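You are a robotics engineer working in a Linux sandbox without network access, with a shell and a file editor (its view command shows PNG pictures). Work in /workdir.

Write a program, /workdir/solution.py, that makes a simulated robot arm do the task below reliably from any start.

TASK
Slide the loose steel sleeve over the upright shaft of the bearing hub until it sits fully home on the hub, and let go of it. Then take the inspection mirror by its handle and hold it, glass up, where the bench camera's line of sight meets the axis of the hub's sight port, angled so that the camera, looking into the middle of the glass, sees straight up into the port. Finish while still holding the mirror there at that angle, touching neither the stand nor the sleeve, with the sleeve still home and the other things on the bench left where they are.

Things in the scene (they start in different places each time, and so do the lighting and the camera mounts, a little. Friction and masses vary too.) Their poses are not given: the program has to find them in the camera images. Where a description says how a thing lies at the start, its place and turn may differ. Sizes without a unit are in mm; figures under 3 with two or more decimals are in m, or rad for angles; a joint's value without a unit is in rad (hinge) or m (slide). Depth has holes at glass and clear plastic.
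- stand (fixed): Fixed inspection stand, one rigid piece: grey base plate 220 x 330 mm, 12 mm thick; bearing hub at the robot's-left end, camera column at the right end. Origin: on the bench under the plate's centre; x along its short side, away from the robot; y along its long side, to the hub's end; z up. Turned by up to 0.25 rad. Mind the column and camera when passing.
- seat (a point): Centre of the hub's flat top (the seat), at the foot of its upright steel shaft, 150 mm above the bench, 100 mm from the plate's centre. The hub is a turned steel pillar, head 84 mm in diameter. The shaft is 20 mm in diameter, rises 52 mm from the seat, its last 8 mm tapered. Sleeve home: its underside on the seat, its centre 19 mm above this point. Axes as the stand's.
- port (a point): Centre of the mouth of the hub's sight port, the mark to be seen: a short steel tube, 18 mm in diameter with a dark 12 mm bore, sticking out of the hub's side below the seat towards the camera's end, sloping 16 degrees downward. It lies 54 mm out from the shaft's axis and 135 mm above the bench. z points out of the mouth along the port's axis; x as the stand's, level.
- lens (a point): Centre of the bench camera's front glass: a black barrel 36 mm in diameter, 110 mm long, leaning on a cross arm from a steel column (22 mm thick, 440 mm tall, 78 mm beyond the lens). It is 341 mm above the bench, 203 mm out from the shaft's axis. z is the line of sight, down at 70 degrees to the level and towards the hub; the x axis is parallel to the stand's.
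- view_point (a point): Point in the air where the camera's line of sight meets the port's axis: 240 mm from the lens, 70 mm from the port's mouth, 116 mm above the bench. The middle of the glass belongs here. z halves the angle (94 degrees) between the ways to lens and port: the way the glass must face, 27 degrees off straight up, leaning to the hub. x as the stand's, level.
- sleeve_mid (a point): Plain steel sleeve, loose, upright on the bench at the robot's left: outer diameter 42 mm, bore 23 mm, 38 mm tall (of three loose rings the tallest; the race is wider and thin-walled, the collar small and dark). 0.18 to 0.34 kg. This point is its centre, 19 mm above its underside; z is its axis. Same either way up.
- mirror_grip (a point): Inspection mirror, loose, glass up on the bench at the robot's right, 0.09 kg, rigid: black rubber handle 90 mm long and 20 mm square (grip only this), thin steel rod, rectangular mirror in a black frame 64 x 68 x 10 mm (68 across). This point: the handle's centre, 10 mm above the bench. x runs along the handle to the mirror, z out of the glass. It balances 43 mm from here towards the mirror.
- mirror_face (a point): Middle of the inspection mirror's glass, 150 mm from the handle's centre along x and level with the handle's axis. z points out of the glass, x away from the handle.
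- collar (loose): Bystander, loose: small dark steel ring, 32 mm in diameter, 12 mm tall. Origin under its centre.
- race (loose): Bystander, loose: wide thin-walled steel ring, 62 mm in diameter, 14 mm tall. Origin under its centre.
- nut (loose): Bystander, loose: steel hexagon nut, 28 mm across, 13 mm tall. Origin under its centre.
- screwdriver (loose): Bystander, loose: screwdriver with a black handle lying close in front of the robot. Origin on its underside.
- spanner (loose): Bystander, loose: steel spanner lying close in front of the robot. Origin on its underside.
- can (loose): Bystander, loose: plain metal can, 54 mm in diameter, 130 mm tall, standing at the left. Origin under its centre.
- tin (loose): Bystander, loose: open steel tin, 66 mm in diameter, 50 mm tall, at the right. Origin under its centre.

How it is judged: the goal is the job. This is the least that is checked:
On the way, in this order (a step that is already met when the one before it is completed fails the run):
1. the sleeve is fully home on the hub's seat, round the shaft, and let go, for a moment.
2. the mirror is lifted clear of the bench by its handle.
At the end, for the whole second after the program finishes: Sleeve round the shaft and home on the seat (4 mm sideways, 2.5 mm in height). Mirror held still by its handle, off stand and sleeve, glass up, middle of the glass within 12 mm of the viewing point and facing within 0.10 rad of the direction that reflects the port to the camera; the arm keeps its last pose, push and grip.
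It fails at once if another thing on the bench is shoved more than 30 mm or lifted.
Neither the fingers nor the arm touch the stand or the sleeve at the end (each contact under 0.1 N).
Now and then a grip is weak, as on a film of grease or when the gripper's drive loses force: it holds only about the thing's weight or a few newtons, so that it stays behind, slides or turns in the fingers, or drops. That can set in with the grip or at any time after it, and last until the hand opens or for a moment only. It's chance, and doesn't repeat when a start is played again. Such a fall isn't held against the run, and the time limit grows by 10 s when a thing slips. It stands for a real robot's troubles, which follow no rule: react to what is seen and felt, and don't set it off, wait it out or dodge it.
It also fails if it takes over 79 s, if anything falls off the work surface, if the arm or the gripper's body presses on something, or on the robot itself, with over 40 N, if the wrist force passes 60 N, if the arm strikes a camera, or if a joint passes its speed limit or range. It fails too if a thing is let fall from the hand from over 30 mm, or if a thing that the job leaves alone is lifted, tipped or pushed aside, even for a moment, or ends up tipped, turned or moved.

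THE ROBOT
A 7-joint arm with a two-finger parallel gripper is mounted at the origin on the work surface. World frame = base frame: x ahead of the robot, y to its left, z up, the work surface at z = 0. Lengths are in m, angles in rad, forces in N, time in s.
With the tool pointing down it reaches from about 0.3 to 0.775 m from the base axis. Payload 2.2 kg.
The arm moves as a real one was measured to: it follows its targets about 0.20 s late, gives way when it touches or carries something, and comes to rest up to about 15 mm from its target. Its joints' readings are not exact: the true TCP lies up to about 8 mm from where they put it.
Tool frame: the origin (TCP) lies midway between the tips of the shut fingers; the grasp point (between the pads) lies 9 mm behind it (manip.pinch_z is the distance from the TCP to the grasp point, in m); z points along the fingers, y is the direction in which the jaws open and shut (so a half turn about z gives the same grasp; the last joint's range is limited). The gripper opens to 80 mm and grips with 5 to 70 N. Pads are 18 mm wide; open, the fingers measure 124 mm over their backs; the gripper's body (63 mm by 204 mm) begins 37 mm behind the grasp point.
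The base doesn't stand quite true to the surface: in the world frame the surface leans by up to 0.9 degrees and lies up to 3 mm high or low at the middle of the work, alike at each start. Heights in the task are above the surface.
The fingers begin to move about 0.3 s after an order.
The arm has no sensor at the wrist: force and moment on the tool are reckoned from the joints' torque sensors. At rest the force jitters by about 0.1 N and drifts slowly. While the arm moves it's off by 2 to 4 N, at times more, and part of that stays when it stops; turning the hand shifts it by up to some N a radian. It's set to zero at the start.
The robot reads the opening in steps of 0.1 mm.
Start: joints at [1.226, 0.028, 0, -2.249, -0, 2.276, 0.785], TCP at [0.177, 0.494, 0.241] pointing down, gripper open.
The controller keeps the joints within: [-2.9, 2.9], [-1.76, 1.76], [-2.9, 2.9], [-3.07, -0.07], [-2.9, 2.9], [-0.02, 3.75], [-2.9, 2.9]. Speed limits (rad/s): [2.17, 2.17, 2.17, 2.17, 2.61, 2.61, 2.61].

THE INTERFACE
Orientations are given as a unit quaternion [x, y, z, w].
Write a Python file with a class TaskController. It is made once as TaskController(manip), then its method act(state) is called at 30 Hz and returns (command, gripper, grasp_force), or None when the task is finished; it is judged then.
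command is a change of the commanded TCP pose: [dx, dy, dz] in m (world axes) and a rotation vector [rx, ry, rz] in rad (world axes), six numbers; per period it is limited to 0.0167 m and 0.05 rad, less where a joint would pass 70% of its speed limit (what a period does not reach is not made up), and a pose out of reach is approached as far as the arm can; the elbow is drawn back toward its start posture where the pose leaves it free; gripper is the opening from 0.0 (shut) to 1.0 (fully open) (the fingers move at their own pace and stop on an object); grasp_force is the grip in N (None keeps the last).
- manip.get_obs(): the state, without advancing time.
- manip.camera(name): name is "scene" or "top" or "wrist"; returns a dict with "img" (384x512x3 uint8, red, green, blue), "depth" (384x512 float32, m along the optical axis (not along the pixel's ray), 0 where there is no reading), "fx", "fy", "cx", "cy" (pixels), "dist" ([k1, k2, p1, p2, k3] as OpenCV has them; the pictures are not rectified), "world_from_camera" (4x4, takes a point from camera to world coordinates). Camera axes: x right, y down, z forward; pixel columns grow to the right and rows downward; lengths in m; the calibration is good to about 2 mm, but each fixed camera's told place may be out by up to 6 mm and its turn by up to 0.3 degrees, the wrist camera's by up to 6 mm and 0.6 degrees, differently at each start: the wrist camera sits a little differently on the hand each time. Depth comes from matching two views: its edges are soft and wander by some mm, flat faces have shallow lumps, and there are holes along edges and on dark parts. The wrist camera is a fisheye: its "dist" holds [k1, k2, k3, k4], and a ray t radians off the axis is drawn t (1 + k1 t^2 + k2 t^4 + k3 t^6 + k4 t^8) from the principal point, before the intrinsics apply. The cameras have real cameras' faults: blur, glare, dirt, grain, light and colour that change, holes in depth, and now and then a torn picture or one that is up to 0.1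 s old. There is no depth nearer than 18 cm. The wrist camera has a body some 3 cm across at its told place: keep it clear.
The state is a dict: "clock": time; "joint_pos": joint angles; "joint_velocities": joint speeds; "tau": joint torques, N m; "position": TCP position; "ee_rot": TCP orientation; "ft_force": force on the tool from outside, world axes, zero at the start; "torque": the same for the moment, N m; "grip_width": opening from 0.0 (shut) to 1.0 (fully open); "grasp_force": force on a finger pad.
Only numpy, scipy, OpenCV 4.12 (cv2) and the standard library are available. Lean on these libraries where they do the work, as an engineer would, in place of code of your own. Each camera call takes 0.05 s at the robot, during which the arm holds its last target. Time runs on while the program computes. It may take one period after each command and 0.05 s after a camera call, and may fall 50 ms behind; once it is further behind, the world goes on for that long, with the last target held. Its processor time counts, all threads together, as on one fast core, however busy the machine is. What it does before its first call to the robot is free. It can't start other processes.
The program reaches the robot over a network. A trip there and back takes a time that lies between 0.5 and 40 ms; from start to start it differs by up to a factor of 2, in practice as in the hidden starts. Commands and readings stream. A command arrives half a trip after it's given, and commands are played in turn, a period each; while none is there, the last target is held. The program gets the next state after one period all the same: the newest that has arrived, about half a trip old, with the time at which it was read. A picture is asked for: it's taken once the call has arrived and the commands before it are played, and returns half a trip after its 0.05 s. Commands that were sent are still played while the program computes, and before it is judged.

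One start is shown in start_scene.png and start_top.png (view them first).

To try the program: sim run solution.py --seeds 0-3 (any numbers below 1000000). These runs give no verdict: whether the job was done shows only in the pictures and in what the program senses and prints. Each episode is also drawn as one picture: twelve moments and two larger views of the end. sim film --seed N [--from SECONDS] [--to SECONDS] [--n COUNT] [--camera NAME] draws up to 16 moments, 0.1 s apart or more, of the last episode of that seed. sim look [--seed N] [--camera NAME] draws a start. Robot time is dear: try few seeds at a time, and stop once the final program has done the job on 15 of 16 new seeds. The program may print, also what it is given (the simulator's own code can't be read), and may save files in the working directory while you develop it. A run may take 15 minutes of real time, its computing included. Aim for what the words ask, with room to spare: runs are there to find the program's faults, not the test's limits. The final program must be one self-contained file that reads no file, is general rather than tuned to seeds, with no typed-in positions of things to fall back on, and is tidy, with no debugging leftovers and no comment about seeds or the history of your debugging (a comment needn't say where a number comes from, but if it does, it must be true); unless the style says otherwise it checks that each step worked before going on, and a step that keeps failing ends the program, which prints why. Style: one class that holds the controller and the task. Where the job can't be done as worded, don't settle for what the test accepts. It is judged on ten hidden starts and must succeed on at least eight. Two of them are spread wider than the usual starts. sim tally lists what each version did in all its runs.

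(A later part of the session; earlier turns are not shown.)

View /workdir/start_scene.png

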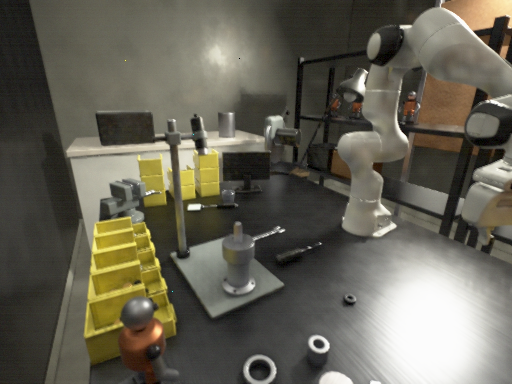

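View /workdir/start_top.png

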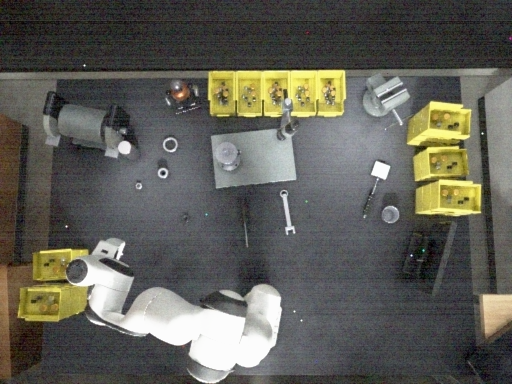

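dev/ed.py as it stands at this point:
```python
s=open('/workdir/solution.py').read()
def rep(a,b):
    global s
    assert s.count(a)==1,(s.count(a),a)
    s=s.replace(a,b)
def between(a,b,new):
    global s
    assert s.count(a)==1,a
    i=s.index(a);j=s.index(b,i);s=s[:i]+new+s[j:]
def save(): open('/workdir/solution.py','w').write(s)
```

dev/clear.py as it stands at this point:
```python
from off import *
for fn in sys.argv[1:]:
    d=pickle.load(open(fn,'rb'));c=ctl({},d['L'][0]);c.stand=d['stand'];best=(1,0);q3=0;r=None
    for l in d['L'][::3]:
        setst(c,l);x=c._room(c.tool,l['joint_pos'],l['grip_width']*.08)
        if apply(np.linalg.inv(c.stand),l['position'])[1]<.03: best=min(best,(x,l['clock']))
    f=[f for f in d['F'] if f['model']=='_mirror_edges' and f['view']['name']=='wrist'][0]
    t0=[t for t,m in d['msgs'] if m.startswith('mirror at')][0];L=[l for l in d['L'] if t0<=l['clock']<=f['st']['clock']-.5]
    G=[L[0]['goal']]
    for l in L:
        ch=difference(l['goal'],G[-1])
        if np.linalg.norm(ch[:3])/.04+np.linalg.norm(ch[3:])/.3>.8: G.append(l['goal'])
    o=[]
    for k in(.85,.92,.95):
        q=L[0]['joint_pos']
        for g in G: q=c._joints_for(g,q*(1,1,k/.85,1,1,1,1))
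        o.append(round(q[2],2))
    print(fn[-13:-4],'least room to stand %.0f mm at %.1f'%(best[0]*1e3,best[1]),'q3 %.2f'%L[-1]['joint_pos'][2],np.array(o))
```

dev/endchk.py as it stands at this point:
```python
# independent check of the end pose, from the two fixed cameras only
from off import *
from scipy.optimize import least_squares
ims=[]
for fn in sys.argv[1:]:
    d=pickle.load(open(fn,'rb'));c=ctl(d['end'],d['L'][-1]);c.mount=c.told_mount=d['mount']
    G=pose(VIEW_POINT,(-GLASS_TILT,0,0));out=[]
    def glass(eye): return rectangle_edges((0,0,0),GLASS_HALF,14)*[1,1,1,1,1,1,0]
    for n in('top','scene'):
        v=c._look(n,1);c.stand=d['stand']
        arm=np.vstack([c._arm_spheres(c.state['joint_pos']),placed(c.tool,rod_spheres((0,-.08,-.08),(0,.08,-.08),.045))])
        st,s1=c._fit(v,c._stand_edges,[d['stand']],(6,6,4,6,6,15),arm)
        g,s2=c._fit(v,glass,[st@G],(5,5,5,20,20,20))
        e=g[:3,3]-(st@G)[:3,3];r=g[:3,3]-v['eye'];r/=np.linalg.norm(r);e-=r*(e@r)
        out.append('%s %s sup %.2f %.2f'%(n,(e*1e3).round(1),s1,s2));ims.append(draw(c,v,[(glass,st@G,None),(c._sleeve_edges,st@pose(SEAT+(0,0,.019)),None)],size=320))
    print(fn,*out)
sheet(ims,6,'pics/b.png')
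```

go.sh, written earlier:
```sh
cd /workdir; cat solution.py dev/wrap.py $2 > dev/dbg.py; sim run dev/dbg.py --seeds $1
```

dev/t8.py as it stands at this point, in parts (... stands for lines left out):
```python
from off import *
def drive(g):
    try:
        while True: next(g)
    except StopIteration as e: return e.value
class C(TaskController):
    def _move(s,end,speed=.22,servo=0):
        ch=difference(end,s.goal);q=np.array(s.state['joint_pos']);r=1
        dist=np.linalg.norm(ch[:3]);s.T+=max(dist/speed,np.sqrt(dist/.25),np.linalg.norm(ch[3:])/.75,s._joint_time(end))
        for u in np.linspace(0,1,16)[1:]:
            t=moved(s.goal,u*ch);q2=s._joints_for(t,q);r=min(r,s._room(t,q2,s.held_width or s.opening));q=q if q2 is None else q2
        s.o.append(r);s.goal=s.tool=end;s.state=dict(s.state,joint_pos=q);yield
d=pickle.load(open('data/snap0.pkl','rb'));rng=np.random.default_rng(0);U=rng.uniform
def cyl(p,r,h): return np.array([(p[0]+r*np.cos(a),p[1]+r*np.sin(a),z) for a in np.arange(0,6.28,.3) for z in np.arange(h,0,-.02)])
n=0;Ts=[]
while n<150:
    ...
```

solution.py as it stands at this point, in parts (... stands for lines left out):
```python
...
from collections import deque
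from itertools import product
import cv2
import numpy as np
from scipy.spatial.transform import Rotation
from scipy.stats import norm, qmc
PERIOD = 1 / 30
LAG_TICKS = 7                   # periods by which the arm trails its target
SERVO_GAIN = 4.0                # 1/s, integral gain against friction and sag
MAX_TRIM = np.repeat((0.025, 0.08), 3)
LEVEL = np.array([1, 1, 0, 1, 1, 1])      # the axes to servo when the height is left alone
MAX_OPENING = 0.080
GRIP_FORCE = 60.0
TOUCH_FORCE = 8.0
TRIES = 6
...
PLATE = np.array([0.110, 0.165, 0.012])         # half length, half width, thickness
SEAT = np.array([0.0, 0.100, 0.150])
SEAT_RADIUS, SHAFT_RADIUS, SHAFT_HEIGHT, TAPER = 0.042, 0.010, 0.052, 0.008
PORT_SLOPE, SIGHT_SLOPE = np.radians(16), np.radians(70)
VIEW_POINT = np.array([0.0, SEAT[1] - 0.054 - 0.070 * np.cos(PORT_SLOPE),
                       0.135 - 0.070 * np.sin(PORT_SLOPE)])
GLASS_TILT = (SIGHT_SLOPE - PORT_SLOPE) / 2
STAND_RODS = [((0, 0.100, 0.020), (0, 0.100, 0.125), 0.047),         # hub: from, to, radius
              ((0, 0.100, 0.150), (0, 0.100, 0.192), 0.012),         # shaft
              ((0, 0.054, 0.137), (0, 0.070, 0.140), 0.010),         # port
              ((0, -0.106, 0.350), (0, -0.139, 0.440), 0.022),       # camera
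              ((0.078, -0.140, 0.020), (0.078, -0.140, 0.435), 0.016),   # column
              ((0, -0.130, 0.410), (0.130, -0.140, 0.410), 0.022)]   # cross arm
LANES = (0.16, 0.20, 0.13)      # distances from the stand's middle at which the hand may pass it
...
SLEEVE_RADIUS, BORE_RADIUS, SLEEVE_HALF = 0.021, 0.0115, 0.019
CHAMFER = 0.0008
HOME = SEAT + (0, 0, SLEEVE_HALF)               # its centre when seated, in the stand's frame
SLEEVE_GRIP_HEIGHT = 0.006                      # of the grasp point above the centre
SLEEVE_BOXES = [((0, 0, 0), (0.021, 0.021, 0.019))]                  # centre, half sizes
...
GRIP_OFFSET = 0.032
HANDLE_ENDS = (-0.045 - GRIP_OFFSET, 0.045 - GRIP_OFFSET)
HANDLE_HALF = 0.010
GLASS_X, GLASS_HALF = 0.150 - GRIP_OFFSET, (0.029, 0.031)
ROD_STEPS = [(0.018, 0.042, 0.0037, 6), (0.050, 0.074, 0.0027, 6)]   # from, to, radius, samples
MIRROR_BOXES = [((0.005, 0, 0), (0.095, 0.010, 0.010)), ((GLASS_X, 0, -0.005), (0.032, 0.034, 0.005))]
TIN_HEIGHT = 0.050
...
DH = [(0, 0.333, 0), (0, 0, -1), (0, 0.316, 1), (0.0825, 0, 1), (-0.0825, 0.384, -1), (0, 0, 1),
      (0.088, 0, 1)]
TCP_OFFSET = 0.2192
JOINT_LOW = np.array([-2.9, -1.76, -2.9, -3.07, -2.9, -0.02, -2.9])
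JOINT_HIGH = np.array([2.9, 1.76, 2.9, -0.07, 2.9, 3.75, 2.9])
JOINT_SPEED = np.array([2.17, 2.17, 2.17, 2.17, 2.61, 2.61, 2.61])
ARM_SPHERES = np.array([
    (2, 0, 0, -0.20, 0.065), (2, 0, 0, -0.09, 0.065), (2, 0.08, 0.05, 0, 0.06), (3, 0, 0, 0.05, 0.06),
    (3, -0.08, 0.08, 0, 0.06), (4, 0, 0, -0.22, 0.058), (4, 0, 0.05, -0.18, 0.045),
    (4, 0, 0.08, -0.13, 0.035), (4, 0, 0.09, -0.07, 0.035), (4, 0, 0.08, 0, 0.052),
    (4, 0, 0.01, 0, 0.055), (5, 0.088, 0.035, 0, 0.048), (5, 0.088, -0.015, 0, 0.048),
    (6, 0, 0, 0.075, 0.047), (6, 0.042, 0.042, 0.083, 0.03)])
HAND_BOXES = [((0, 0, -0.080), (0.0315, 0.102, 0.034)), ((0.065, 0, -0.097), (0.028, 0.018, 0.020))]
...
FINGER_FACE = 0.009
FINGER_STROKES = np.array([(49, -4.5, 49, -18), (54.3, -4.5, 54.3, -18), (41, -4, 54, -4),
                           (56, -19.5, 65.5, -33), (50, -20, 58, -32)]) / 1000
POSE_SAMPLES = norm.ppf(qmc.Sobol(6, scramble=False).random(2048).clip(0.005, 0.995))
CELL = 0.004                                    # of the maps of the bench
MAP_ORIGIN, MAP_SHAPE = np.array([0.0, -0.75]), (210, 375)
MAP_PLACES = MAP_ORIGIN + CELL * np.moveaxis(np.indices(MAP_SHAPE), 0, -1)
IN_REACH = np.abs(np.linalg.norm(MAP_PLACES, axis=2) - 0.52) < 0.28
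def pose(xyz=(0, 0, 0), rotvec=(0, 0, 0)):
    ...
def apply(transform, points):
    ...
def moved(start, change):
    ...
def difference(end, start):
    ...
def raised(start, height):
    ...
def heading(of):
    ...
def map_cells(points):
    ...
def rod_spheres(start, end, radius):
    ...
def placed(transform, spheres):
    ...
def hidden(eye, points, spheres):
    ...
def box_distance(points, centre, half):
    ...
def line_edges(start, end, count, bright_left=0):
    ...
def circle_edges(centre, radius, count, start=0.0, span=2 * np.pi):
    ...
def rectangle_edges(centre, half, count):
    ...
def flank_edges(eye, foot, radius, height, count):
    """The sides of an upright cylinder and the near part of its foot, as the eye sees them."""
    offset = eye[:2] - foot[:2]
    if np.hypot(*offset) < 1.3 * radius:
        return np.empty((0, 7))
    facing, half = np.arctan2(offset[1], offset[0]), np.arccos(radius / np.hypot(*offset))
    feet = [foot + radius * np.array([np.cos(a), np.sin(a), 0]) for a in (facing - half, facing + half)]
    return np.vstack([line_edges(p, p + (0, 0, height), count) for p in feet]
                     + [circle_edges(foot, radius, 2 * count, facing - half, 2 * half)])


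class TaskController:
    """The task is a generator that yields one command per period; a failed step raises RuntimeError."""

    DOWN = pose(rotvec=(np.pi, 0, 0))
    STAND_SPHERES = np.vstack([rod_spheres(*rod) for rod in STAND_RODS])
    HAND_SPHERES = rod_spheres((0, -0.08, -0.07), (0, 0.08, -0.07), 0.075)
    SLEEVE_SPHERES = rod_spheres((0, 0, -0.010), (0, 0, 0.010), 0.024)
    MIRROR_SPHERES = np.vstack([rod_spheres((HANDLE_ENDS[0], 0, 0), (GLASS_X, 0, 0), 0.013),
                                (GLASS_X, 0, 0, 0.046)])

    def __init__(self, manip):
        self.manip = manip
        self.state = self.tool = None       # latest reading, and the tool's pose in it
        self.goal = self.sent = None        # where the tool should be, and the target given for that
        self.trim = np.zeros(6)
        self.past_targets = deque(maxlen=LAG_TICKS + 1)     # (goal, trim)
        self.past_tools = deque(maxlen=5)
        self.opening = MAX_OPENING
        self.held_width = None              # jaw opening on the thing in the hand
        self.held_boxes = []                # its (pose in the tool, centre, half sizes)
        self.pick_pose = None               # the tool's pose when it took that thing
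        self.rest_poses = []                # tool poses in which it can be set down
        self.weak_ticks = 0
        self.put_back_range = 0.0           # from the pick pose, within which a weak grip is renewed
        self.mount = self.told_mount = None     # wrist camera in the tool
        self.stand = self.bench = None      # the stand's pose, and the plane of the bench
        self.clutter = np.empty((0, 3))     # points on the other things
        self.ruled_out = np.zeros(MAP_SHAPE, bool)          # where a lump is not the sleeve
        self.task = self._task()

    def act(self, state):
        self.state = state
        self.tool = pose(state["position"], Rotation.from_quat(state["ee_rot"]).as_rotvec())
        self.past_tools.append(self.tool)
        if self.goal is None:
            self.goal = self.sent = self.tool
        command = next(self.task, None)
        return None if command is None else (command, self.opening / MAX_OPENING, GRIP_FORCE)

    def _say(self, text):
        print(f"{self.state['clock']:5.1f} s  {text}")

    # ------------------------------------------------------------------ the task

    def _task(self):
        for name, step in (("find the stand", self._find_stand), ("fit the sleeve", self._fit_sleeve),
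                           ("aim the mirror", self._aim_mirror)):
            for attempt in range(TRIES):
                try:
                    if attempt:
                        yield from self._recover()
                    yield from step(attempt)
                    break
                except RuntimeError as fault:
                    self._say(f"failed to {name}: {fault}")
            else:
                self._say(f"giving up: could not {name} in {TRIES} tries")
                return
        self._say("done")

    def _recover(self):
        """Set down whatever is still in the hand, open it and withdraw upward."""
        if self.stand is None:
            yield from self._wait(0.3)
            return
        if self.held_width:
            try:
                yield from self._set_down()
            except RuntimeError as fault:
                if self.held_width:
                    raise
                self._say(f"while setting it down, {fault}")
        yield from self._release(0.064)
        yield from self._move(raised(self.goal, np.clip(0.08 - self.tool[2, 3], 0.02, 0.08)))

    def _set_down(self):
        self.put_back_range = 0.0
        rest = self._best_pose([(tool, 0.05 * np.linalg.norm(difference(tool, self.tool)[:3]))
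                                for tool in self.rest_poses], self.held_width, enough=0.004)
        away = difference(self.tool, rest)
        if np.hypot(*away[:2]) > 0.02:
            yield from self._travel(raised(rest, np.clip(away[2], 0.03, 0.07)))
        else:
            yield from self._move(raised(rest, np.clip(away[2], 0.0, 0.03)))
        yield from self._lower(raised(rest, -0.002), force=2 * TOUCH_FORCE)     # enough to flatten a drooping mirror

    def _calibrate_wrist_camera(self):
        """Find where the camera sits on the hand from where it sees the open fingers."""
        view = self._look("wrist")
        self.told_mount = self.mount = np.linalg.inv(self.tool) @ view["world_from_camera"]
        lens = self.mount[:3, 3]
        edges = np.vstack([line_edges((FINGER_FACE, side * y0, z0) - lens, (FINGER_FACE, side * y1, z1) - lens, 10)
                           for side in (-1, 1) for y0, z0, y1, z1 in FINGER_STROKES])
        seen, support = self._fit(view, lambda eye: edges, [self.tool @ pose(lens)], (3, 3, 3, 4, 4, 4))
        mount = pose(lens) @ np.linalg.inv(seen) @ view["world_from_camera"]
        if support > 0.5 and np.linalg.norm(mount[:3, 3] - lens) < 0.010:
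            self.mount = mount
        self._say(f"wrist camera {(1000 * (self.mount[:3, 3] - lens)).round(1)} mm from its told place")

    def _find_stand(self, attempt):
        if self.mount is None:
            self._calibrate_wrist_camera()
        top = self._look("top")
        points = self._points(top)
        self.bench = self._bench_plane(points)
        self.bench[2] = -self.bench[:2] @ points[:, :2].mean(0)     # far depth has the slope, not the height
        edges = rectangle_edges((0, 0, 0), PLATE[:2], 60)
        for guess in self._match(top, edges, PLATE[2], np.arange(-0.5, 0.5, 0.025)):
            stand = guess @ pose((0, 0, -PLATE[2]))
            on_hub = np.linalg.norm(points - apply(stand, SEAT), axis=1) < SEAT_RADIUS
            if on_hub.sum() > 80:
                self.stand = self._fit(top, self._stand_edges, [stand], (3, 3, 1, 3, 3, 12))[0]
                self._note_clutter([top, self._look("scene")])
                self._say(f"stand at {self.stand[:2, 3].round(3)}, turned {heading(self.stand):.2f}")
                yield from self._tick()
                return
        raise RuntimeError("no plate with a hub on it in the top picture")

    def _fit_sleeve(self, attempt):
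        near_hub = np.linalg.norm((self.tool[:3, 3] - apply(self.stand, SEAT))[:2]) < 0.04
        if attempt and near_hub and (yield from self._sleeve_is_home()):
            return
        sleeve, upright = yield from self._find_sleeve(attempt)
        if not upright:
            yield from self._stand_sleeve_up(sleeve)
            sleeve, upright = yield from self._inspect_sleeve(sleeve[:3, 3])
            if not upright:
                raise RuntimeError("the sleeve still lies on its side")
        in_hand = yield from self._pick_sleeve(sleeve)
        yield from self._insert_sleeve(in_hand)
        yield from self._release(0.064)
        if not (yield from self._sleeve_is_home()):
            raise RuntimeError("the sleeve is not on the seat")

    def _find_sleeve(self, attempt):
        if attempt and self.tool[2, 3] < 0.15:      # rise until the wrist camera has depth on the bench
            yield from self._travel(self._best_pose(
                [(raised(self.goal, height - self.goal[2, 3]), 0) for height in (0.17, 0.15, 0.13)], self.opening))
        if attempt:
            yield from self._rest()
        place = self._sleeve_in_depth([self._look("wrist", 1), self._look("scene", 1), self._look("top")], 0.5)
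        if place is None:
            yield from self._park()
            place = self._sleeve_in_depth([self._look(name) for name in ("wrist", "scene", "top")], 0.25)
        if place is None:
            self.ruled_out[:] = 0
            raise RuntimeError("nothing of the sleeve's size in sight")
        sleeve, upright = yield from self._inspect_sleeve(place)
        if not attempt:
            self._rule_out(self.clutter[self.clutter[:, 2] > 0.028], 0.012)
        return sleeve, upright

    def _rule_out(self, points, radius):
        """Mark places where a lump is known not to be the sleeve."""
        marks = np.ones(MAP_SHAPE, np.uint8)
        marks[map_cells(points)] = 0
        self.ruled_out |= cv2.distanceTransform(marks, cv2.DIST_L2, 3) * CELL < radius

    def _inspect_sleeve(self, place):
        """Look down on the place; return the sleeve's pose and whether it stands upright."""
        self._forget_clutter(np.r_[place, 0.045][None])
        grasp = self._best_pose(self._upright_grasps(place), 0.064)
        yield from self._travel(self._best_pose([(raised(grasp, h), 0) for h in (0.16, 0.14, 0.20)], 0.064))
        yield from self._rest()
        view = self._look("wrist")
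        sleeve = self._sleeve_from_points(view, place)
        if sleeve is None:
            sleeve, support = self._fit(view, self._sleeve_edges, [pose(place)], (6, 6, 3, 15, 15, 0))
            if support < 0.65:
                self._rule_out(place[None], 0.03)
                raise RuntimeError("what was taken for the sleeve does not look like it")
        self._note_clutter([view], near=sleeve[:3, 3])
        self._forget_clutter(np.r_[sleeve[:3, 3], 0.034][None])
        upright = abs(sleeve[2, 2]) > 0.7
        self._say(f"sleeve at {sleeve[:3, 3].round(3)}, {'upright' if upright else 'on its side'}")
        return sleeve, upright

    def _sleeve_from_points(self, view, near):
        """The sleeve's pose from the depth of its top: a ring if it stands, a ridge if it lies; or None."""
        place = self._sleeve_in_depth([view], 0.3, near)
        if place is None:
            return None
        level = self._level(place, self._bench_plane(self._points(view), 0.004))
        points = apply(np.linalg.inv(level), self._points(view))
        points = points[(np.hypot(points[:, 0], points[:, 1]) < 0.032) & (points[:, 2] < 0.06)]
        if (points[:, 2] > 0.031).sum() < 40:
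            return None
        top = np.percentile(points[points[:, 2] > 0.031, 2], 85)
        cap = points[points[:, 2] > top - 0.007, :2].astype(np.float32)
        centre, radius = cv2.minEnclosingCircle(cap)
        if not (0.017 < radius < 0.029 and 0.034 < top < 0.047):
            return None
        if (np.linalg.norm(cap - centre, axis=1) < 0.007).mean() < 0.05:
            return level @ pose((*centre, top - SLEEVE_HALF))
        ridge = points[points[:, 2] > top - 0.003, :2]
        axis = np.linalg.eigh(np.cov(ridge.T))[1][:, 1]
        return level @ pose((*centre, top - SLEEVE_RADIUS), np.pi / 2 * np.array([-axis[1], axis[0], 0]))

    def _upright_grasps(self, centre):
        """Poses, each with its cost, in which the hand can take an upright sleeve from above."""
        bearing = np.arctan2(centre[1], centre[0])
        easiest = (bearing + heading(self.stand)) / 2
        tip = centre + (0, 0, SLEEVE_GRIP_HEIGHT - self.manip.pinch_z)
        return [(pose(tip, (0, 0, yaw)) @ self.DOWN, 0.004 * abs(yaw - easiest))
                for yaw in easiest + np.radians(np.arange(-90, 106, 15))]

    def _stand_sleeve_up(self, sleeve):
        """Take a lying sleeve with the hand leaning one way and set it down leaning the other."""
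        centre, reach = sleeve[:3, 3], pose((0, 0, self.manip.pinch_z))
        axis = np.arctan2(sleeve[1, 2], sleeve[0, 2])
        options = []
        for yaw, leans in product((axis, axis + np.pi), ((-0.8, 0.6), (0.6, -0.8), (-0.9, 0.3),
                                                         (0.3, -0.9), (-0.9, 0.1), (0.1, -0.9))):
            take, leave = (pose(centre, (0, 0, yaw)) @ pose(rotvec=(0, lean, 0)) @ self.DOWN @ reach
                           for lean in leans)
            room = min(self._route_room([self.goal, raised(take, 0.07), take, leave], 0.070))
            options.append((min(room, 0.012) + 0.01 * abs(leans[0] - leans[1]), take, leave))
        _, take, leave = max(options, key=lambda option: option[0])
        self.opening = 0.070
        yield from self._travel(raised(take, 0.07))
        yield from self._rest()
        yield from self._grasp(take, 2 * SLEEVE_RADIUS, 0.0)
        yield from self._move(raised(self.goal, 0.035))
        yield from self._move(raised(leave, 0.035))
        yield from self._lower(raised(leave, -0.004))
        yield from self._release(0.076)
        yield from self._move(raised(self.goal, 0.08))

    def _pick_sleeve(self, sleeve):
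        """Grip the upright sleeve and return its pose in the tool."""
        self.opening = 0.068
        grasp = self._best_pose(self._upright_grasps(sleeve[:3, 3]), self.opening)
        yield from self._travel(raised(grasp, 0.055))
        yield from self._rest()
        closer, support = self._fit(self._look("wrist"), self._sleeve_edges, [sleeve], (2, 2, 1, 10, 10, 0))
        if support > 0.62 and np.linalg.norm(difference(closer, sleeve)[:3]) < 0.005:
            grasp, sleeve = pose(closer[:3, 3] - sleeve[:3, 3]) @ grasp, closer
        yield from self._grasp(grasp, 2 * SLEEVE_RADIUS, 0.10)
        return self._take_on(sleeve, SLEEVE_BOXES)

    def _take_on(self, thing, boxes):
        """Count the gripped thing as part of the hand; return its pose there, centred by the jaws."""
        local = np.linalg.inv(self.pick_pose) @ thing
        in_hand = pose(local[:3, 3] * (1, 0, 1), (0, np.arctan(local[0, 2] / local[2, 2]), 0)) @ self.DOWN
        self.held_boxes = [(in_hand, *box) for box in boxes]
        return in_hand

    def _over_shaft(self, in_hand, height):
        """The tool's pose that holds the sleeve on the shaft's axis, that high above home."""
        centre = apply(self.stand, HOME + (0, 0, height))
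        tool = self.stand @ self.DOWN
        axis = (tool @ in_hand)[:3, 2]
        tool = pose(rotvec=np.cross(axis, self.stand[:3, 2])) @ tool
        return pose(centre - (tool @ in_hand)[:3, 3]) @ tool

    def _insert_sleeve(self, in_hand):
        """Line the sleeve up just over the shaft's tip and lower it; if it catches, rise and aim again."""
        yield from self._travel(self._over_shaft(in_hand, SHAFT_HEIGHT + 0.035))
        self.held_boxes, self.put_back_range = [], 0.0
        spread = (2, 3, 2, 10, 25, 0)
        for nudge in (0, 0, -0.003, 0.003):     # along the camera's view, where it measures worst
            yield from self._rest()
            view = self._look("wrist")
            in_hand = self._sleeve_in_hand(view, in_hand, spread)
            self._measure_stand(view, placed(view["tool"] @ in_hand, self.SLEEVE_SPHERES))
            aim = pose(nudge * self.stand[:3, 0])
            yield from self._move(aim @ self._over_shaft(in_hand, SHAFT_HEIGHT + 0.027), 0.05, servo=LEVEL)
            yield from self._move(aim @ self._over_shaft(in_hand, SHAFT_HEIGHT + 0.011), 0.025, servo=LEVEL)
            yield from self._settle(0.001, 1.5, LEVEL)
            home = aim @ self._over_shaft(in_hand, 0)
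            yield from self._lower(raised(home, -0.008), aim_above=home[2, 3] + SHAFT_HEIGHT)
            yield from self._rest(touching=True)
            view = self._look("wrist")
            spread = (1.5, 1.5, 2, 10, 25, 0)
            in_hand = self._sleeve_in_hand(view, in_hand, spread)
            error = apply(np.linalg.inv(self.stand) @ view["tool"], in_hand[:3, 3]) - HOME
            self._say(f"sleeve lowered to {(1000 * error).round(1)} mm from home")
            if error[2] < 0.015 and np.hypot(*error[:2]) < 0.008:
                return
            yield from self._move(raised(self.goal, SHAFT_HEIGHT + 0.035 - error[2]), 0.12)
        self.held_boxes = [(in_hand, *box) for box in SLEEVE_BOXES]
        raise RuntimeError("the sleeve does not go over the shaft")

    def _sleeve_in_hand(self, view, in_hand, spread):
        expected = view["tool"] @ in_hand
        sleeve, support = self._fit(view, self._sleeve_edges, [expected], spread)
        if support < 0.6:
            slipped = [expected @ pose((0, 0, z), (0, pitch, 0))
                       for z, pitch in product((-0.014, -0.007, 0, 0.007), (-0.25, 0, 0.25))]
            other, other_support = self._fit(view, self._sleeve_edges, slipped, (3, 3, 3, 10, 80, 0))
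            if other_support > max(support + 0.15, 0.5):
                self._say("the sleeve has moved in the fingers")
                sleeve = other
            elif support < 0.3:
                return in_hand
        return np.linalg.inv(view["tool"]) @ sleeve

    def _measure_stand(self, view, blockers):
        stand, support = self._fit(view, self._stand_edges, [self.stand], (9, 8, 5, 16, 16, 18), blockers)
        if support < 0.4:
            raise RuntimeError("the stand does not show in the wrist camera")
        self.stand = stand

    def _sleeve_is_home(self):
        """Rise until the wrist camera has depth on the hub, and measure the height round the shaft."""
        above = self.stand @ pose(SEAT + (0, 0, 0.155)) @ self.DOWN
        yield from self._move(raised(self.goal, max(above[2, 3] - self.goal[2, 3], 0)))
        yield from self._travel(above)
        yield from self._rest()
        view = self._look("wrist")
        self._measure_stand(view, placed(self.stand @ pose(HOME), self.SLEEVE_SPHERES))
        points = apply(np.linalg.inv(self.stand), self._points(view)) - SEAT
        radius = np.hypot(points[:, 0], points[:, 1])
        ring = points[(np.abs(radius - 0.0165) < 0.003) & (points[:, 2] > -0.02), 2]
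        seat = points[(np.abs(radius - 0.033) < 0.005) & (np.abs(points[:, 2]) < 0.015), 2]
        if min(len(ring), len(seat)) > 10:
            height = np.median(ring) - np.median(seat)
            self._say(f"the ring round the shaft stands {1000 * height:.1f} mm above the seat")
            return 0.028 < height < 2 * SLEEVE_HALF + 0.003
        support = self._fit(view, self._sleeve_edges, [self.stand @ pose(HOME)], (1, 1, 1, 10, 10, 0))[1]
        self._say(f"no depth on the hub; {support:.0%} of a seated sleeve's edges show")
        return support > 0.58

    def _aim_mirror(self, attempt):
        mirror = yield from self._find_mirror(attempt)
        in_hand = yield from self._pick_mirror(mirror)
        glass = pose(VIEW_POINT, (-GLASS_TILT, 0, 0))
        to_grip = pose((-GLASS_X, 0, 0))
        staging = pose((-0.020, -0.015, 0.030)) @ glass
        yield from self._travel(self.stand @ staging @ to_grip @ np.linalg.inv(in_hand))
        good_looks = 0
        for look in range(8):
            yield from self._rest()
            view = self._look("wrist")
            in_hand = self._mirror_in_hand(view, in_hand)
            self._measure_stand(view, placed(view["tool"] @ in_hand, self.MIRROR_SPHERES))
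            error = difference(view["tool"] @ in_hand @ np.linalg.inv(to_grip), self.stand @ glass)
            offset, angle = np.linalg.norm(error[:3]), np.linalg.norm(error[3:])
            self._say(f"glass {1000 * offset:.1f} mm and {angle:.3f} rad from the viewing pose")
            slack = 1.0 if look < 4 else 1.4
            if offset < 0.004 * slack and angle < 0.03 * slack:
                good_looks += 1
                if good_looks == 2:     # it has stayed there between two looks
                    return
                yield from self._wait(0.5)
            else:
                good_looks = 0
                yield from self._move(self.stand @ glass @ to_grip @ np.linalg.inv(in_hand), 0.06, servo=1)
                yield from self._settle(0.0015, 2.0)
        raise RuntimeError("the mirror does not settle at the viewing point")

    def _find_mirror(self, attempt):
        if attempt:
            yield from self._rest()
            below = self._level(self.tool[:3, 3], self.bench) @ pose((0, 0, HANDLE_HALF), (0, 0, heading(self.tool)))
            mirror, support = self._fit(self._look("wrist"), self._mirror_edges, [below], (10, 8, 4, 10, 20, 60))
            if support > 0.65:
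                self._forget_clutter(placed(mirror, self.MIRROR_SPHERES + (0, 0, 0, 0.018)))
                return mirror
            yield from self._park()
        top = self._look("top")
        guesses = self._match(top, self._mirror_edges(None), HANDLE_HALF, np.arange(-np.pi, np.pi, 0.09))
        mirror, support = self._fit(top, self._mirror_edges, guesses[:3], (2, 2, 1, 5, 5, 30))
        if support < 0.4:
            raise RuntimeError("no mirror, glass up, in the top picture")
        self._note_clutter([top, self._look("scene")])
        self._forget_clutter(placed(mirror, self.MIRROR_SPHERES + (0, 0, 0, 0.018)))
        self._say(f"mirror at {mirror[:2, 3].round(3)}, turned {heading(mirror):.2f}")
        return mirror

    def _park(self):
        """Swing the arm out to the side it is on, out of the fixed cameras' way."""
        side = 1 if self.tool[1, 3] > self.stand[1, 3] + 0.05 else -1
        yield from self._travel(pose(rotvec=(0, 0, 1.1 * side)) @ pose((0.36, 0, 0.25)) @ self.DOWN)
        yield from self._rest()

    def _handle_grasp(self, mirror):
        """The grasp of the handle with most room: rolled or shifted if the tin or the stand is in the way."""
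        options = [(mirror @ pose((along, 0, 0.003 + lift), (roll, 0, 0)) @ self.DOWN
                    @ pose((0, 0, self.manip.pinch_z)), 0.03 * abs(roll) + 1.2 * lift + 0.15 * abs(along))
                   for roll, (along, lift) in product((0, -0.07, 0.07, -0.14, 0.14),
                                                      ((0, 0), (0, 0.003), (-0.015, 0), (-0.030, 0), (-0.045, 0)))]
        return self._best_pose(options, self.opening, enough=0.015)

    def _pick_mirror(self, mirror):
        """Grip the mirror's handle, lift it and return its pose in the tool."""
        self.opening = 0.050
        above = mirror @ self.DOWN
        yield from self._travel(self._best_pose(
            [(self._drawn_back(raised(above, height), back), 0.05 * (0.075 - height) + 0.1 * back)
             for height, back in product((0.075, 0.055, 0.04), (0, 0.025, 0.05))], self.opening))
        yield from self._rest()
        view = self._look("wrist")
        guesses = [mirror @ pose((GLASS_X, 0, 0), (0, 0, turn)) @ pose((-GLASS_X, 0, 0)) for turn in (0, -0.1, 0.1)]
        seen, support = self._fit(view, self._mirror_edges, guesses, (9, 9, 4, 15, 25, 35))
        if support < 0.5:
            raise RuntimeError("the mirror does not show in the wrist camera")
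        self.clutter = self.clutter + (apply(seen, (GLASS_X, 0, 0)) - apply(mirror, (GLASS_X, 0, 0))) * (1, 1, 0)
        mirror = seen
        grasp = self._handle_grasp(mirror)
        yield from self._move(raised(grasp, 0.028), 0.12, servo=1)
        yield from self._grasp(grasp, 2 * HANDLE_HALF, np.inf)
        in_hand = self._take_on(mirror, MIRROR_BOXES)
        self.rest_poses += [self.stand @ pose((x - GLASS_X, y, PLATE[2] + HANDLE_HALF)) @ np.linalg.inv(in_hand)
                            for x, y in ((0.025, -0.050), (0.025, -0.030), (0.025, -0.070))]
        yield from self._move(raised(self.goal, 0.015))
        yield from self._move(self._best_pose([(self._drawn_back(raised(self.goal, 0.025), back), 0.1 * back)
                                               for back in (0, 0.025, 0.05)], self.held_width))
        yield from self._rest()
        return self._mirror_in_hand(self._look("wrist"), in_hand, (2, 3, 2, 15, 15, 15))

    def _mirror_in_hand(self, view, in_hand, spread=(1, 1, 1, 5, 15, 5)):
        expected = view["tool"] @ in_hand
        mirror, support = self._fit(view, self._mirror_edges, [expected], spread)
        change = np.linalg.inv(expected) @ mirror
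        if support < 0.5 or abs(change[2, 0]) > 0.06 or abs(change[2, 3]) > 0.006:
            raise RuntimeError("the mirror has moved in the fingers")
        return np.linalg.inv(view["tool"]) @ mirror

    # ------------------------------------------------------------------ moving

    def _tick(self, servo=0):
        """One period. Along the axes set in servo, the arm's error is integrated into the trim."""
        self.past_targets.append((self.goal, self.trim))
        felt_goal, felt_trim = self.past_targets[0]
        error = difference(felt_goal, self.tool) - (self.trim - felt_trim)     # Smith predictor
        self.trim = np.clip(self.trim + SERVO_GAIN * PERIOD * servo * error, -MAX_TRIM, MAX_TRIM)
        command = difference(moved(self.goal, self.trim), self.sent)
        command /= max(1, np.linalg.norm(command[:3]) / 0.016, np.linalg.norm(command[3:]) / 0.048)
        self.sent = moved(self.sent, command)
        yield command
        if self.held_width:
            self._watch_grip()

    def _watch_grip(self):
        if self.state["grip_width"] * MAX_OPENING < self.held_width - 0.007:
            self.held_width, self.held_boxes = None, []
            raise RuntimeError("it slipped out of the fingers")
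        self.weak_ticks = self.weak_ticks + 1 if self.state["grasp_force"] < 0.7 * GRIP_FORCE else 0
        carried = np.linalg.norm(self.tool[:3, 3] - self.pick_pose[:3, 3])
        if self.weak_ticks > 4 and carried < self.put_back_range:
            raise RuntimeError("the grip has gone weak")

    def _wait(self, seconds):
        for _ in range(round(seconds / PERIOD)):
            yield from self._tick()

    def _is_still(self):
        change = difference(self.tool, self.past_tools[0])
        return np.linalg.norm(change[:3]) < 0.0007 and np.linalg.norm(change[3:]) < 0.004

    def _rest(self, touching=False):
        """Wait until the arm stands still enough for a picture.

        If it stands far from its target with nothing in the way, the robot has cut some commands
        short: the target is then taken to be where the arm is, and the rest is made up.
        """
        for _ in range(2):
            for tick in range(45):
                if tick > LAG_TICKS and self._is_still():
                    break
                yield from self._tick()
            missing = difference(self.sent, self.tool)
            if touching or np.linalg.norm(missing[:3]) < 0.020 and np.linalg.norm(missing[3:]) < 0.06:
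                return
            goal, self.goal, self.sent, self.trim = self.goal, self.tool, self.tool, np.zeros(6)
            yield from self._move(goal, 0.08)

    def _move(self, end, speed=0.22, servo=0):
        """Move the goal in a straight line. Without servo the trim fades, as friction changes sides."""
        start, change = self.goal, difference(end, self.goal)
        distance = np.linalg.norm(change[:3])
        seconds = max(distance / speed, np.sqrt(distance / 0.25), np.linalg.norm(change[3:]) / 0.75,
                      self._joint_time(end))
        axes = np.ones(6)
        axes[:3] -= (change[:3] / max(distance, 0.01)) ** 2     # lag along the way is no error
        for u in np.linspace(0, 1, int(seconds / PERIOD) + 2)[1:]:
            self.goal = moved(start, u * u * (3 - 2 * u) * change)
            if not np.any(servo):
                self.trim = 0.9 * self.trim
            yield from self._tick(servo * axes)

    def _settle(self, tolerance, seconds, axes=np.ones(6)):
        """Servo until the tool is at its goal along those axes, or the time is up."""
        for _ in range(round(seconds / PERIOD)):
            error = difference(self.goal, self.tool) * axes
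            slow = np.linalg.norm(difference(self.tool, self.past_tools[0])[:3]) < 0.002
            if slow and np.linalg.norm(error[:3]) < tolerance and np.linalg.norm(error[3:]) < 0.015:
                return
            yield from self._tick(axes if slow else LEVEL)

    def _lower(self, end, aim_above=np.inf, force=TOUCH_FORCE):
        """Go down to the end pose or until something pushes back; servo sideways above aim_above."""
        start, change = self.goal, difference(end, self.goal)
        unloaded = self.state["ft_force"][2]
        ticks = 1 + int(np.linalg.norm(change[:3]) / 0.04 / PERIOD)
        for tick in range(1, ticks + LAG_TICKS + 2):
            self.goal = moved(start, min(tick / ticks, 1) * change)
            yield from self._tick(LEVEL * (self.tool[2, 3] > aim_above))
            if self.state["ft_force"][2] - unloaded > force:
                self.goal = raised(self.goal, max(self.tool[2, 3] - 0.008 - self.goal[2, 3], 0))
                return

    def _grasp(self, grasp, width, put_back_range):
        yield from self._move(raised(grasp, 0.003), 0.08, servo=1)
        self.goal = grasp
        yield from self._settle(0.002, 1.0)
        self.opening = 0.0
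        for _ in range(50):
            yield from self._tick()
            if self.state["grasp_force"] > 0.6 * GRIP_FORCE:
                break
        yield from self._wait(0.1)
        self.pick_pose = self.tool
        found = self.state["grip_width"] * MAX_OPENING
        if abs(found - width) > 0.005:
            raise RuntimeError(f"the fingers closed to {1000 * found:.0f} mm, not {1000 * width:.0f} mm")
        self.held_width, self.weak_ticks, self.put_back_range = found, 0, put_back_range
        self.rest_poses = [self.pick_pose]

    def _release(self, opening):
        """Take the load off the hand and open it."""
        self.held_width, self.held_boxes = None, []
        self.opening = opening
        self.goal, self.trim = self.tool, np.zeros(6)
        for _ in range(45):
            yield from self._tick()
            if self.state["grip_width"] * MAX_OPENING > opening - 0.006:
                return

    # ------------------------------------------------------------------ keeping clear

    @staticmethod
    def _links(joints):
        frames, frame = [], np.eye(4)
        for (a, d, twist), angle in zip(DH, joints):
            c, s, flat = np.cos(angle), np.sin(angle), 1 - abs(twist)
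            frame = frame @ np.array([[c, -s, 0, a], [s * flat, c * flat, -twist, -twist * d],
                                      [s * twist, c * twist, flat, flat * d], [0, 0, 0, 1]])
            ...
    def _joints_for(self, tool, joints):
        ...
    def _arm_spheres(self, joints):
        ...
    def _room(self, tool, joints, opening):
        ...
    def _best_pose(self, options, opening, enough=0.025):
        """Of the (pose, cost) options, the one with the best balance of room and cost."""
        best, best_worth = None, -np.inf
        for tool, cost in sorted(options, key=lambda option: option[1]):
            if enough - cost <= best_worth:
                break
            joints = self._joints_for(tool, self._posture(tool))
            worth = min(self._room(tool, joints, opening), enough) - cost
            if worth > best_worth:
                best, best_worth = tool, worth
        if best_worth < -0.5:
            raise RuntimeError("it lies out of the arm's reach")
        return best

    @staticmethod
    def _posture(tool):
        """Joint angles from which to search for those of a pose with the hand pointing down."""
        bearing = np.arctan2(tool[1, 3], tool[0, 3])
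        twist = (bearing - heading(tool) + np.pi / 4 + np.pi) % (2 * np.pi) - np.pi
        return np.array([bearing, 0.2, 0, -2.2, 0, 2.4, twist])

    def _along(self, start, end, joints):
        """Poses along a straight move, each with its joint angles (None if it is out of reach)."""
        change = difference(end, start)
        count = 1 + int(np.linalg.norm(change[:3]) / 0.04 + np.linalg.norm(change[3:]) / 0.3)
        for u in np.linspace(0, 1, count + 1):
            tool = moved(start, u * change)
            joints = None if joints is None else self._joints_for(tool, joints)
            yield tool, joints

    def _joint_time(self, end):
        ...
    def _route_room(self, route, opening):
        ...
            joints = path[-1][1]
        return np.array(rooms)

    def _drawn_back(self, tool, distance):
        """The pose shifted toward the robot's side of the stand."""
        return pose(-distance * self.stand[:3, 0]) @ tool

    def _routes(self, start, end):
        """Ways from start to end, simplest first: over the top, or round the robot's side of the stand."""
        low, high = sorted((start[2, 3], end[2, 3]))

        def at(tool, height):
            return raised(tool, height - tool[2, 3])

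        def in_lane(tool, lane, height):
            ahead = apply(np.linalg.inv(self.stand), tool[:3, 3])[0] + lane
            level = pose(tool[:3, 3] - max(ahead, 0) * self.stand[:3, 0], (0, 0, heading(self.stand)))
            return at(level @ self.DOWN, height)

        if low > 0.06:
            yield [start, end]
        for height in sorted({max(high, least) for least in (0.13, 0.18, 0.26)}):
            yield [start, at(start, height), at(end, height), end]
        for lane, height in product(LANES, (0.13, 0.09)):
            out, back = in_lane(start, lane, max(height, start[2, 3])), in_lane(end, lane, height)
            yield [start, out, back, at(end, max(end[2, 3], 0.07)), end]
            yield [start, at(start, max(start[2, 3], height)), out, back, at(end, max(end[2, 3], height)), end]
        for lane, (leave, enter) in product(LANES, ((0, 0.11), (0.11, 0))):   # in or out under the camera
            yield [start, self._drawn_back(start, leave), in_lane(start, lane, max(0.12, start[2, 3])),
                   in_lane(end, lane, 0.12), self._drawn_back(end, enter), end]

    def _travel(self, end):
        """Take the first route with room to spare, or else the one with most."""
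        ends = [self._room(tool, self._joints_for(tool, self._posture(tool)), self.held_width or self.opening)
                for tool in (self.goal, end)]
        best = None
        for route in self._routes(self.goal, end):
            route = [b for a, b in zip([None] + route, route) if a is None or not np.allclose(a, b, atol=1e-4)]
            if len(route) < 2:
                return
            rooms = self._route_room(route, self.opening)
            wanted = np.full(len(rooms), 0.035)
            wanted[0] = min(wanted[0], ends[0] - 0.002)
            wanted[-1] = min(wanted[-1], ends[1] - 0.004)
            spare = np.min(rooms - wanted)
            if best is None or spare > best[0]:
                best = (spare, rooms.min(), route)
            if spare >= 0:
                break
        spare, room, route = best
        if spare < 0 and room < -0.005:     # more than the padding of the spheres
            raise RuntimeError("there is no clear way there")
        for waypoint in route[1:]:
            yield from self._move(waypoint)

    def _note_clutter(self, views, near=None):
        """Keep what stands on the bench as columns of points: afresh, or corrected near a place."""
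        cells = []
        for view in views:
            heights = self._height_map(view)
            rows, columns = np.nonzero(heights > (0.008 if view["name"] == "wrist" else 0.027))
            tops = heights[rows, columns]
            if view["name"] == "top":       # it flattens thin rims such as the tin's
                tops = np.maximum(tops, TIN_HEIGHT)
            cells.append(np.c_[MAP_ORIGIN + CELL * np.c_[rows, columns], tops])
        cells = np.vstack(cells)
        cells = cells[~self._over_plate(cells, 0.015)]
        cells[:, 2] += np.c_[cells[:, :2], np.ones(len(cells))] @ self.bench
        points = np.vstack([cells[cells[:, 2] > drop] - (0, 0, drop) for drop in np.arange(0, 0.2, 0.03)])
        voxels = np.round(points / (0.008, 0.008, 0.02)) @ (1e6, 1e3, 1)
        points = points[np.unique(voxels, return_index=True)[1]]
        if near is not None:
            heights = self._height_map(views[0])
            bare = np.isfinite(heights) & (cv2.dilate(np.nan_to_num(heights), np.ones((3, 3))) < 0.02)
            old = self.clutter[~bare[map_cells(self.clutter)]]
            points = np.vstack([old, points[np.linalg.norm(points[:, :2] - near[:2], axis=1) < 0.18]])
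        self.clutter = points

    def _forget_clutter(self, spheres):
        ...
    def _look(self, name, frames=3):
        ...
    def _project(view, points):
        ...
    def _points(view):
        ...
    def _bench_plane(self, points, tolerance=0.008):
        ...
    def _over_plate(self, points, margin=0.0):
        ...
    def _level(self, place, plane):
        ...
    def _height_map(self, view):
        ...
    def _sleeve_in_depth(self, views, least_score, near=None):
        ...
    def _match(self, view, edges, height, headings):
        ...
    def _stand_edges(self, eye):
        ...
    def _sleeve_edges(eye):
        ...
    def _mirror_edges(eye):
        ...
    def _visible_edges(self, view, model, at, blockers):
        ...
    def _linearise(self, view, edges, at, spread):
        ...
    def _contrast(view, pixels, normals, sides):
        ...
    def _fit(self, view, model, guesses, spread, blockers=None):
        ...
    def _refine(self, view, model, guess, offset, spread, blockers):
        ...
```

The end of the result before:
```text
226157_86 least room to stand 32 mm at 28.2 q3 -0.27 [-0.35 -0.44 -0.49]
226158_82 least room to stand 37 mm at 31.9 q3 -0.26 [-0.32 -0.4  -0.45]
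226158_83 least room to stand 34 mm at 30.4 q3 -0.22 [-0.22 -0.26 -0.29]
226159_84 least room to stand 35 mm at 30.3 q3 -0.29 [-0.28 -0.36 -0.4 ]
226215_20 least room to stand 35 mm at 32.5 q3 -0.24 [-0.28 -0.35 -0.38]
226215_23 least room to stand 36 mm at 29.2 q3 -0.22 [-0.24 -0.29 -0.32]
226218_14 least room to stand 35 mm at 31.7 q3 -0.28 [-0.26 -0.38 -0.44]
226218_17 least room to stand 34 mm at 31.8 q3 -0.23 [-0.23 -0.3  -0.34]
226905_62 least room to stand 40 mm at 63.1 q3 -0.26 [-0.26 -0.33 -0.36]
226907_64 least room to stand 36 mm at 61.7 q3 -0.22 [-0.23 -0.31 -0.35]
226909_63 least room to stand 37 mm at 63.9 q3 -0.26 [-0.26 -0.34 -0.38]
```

```bash
cd /workdir/dev; python3 - <<'E'
from ed import *
rep('''        def in_lane(tool, lane, height):
            ahead = apply(np.linalg.inv(self.stand), tool[:3, 3])[0] + lane
            level = pose(tool[:3, 3] - max(ahead, 0) * self.stand[:3, 0], (0, 0, heading(self.stand)))
            return at(level @ self.DOWN, height)

''','')
import ed
ed.s=ed.s.replace("in_lane(","self._in_lane(")
rep("    def _routes(",'''    def _in_lane(self, tool, lane, height):
        """The pose in a lane, abreast of the given one, with the hand square to the stand."""
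        ahead = apply(np.linalg.inv(self.stand), tool[:3, 3])[0] + lane
        place = self._drawn_back(tool, max(ahead, 0))[:2, 3]
        return pose((*place, height), (0, 0, heading(self.stand))) @ self.DOWN

    def _routes(''')
between("    def _travel(","    def _note_clutter(",'''    def _plan(self, end):
        """The first route with room to spare, or else the one with most; and the least room on it."""
        ends = [self._room_at(tool, self.held_width or self.opening) for tool in (self.goal, end)]
        best = None
        for route in self._routes(self.goal, end):
            route = route[:1] + [b for a, b in zip(route, route[1:]) if not np.allclose(a, b, atol=1e-4)]
            if len(route) < 2:
                return route, ends[1]
            rooms = self._route_room(route, self.opening)
            wanted = np.full(len(rooms), 0.035)
            wanted[0] = min(wanted[0], ends[0] - 0.002)
            wanted[-1] = min(wanted[-1], ends[1] - 0.004)
            spare = np.min(rooms - wanted)
            if best is None or spare > best[0]:
                best = (spare, route, rooms.min())
            if spare >= 0:
                return route, max(rooms.min(), 0)
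        return best[1:]

    def _travel(self, end):
        """Go there clear of the stand and the clutter."""
        route, room = self._plan(end)
        long_way = abs(end[1, 3] - self.goal[1, 3]) > 0.25
        if long_way and not self.held_width and room < 0.015:
            # The elbow trails after a long swing, and would bring the forearm too near.
            yield from self._follow(*self._plan(self._in_lane(end, LANES[0], 0.12)))
            for _ in range(round(4 / PERIOD)):
                if abs(self.state["joint_pos"][2]) < 0.07:
                    break
                yield from self._tick()
            route, room = self._plan(end)
        yield from self._follow(route, room)

    def _follow(self, route, room):
        if room < -0.005:       # more than the padding of the spheres
            raise RuntimeError("there is no clear way there")
        for waypoint in route[1:]:
            yield from self._move(waypoint)

''')
rep('''            joints = self._joints_for(tool, self._posture(tool))
            worth = min(self._room(tool, joints, opening), enough) - cost
''','''            worth = min(self._room_at(tool, opening), enough) - cost
''')
between("    @staticmethod\n    def _posture(","    def _along(",'''    def _room_at(self, tool, opening):
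        """The room in a pose with the hand pointing down, once the elbow has settled."""
        bearing = np.arctan2(tool[1, 3], tool[0, 3])
        twist = (bearing - heading(tool) + np.pi / 4 + np.pi) % (2 * np.pi) - np.pi
        return self._room(tool, self._joints_for(tool, (bearing, 0.2, 0, -2.2, 0, 2.4, twist)), opening)

''')
rep("return route, max(rooms.min(), 0)","return route, rooms.min()")
ed.save()
s=open('t8.py').read()
s=s.replace("class C(TaskController):","""class C(TaskController):
    def _tick(s,servo=0):
        s.T+=PERIOD;s.k=getattr(s,'k',0)+1
        if s.k%12==0: s.state=dict(s.state,joint_pos=s._joints_for(s.goal,s.state['joint_pos']))
        yield""")
open('t8.py','w').write(s)
E
cd ..; OMP_NUM_THREADS=1 python3 dev/t8.py; awk 'length>120{print FILENAME": "FNR": "length}' solution.py; sed -n '/def _routes/,/def _plan/p' solution.py
```

```text
11 [ 0.53 -0.02] 0.03 [ 0.36 -0.34] -1.70 rel [-0.18 -0.31] 54 5 5 | 5 33 | 52 82 55 89 47 37 | 37 41 55 50 39 
39 [ 0.47 -0.07] 0.21 [ 0.56 -0.34] 0.01 rel [ 0.03 -0.28] 257 241 241 | 241 32 | 52 82 46 67 there is no clear way there
41 [0.62 0.01] 0.22 [ 0.48 -0.44] -0.35 rel [-0.24 -0.41] 293 278 278 | 278 32 | 52 82 71 39 12 7 | 8 23 30 50 39 
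58 [0.58 0.04] 0.22 [ 0.49 -0.41] 0.34 rel [-0.19 -0.42] 198 178 178 | 178 33 | 52 82 54 44 22 7 | 8 24 31 50 39 
61 [ 0.48 -0.08] 0.29 [ 0.54 -0.32] 0.34 rel [-0.01 -0.25] 185 140 138 | 138 32 | 52 82 48 56 68 65 15 5 6 | 16 16 31 49 48 39 
84 [0.45 0.1 ] 0.08 [ 0.49 -0.19] -1.26 rel [ 0.02 -0.29] 145 79 76 | 76 33 | 52 82 46 92 27 22 22 | 28 29 41 -1000 50 39 
93 [ 0.53 -0.14] 0.00 [ 0.56 -0.45] -0.85 rel [ 0.04 -0.31] 62 19 13 | 13 32 | 52 82 45 69 69 69 12 7 7 | 8 10 28 49 48 39 
105 [ 0.5  -0.14] 0.04 [ 0.54 -0.41] 0.24 rel [ 0.03 -0.28] 223 187 186 | 186 32 | 52 82 46 74 36 3 0 7 | 12 14 32 49 48 39 
116 [ 0.55 -0.1 ] 0.01 [ 0.59 -0.39] -1.30 rel [ 0.04 -0.29] 137 102 102 | 102 33 | 52 82 45 70 71 79 9 6 8 | 13 16 31 49 48 39 
119 [ 0.46 -0.07] 0.25 [ 0.52 -0.39] -0.54 rel [-0.02 -0.33] 184 138 137 | 137 32 | 52 82 45 74 87 86 29 2 2 | 4 9 9 49 48 39 
133 [0.48 0.08] -0.27 [ 0.55 -0.25] -1.20 rel [ 0.15 -0.3 ] 88 30 25 | 25 33 | 52 there is no clear way there
144 [0.48 0.04] 0.00 [ 0.56 -0.25] 0.21 rel [ 0.08 -0.29] 123 36 31 | 31 33 | 52 82 45 116 77 8 8 17 | 18 19 there is no clear way there
147 [ 0.45 -0.13] 0.23 [ 0.53 -0.39] -0.20 rel [ 0.02 -0.27] 320 306 306 | 306 32 | 52 82 47 54 there is no clear way there
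[14.2764 17.5811 21.4138]
    def _routes(self, start, end):
        """Ways from start to end, simplest first: over the top, or round the robot's side of the stand."""
        low, high = sorted((start[2, 3], end[2, 3]))

        def at(tool, height):
            return raised(tool, height - tool[2, 3])

        if low > 0.06:
            yield [start, end]
        for height in sorted({max(high, least) for least in (0.13, 0.18, 0.26)}):
            yield [start, at(start, height), at(end, height), end]
        for lane, height in product(LANES, (0.13, 0.09)):
            out, back = self._in_lane(start, lane, max(height, start[2, 3])), self._in_lane(end, lane, height)
            yield [start, out, back, at(end, max(end[2, 3], 0.07)), end]
            yield [start, at(start, max(start[2, 3], height)), out, back, at(end, max(end[2, 3], height)), end]
        for lane, (leave, enter) in product(LANES, ((0, 0.11), (0.11, 0))):   # in or out under the camera
            yield [start, self._drawn_back(start, leave), self._in_lane(start, lane, max(0.12, start[2, 3])),
                   self._in_lane(end, lane, 0.12), self._drawn_back(end, enter), end]

    def _plan(self, end):
```

```bash
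cd /workdir; mv data/run* data/old; bash dev/go.sh 16-19 | grep -v drawn; python3 dev/clear.py data/run*; python3 dev/endchk.py data/run*
```

```text
seed 16: ran (43.19 s, 1.8 s of it while the program computed)
  peaks (forces smoothed over 0.04 s; joint_speed as a share of its limit): {'wrist_N': 6.35, 'joint_speed': 0.49}
  printed:
      0.0 s  wrist camera [ 2.5 -0.   2.8] mm from its told place
      0.0 s  stand at [ 0.541 -0.087], turned -0.08
      3.9 s  sleeve at [0.476 0.18  0.022], upright
      7.6 s  failed to fit the sleeve: the grip has gone weak
     11.6 s  sleeve at [0.477 0.181 0.022], upright
     22.4 s  sleeve lowered to [-0.8  0.2  1.2] mm from home
     24.5 s  the ring round the shaft stands 38.0 mm above the seat
     24.5 s  mirror at [ 0.504 -0.326], turned -0.25
     37.4 s  glass 39.8 mm and 0.020 rad from the viewing pose
     40.6 s  glass 2.7 mm and 0.013 rad from the viewing pose
     41.5 s  glass 3.2 mm and 0.016 rad from the viewing pose
     41.5 s  done
    /workdir/data/run_227348_81.pkl
seed 17: ran (36.3 s, 1.67 s of it while the program computed)
  peaks (forces smoothed over 0.04 s; joint_speed as a share of its limit): {'wrist_N': 6.57, 'joint_speed': 0.47}
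  printed:
      0.0 s  wrist camera [-4.   0.   3.1] mm from its told place
      0.0 s  stand at [ 0.557 -0.047], turned -0.07
      3.5 s  sleeve at [0.482 0.33  0.023], upright
     14.8 s  sleeve lowered to [-0.5 -0.1  0.3] mm from home
     16.9 s  the ring round the shaft stands 37.9 mm above the seat
     16.9 s  mirror at [ 0.503 -0.298], turned -0.61
     30.6 s  glass 38.3 mm and 0.017 rad from the viewing pose
     33.7 s  glass 2.9 mm and 0.017 rad from the viewing pose
     34.6 s  glass 3.1 mm and 0.022 rad from the viewing pose
     34.6 s  done
    /workdir/data/run_227336_82.pkl
seed 18: ran (35.23 s, 1.31 s of it while the program computed)
  peaks (forces smoothed over 0.04 s; joint_speed as a share of its limit): {'wrist_N': 14.19, 'joint_speed': 0.44}
  printed:
      0.0 s  wrist camera [ 2.9 -1.9  3.9] mm from its told place
      0.0 s  stand at [ 0.567 -0.086], turned -0.21
      3.6 s  sleeve at [0.437 0.219 0.022], upright
     13.4 s  sleeve lowered to [-0.8  1.2  0.1] mm from home
     15.5 s  the ring round the shaft stands 38.0 mm above the seat
     15.5 s  mirror at [ 0.412 -0.429], turned -0.52
     29.5 s  glass 37.7 mm and 0.019 rad from the viewing pose
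     32.6 s  glass 3.1 mm and 0.012 rad from the viewing pose
     33.6 s  glass 3.8 mm and 0.013 rad from the viewing pose
     33.6 s  done
    /workdir/data/run_227337_84.pkl
seed 19: ran (35.99 s, 1.31 s of it while the program computed)
  peaks (forces smoothed over 0.04 s; joint_speed as a share of its limit): {'wrist_N': 5.97, 'joint_speed': 0.47}
  printed:
      0.0 s  wrist camera [ 1.6  1.8 -0. ] mm from its told place
      0.0 s  stand at [0.526 0.111], turned -0.21
      3.2 s  sleeve at [0.369 0.244 0.021], upright
     14.1 s  sleeve lowered to [-1.6 -0.6  0.3] mm from home
     16.2 s  the ring round the shaft stands 37.9 mm above the seat
     16.2 s  mirror at [ 0.501 -0.285], turned -1.02
     30.3 s  glass 35.1 mm and 0.021 rad from the viewing pose
     33.4 s  glass 1.4 mm and 0.022 rad from the viewing pose
     34.3 s  glass 1.9 mm and 0.027 rad from the viewing pose
     34.3 s  done
    /workdir/data/run_227336_83.pkl
4 run
227336_82 least room to stand 29 mm at 23.1 q3 -0.19 [-0.22 -0.3  -0.35]
227336_83 least room to stand 28 mm at 19.5 q3 -0.32 [-0.26 -0.39 -0.46]
227337_84 least room to stand 33 mm at 33.5 q3 -0.23 [-0.24 -0.33 -0.37]
227348_81 least room to stand 22 mm at 30.2 q3 -0.16 [-0.18 -0.25 -0.28]
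data/run_227336_82.pkl top [ 1.4 -0.2  0.3] sup 0.85 0.89 scene [ 1.1 -2.5  4.1] sup 0.81 0.62
data/run_227336_83.pkl top [0.4 2.5 0.3] sup 0.83 1.00 scene [-2.5  0.2  2. ] sup 0.77 0.73
data/run_227337_84.pkl top [1.5 0.9 0.2] sup 0.72 0.95 scene [-0.2 -1.4  2.8] sup 0.77 0.79
data/run_227348_81.pkl top [2.3 1.2 0.4] sup 0.82 0.98 scene [-0.  -1.4  2.8] sup 0.79 0.82
```

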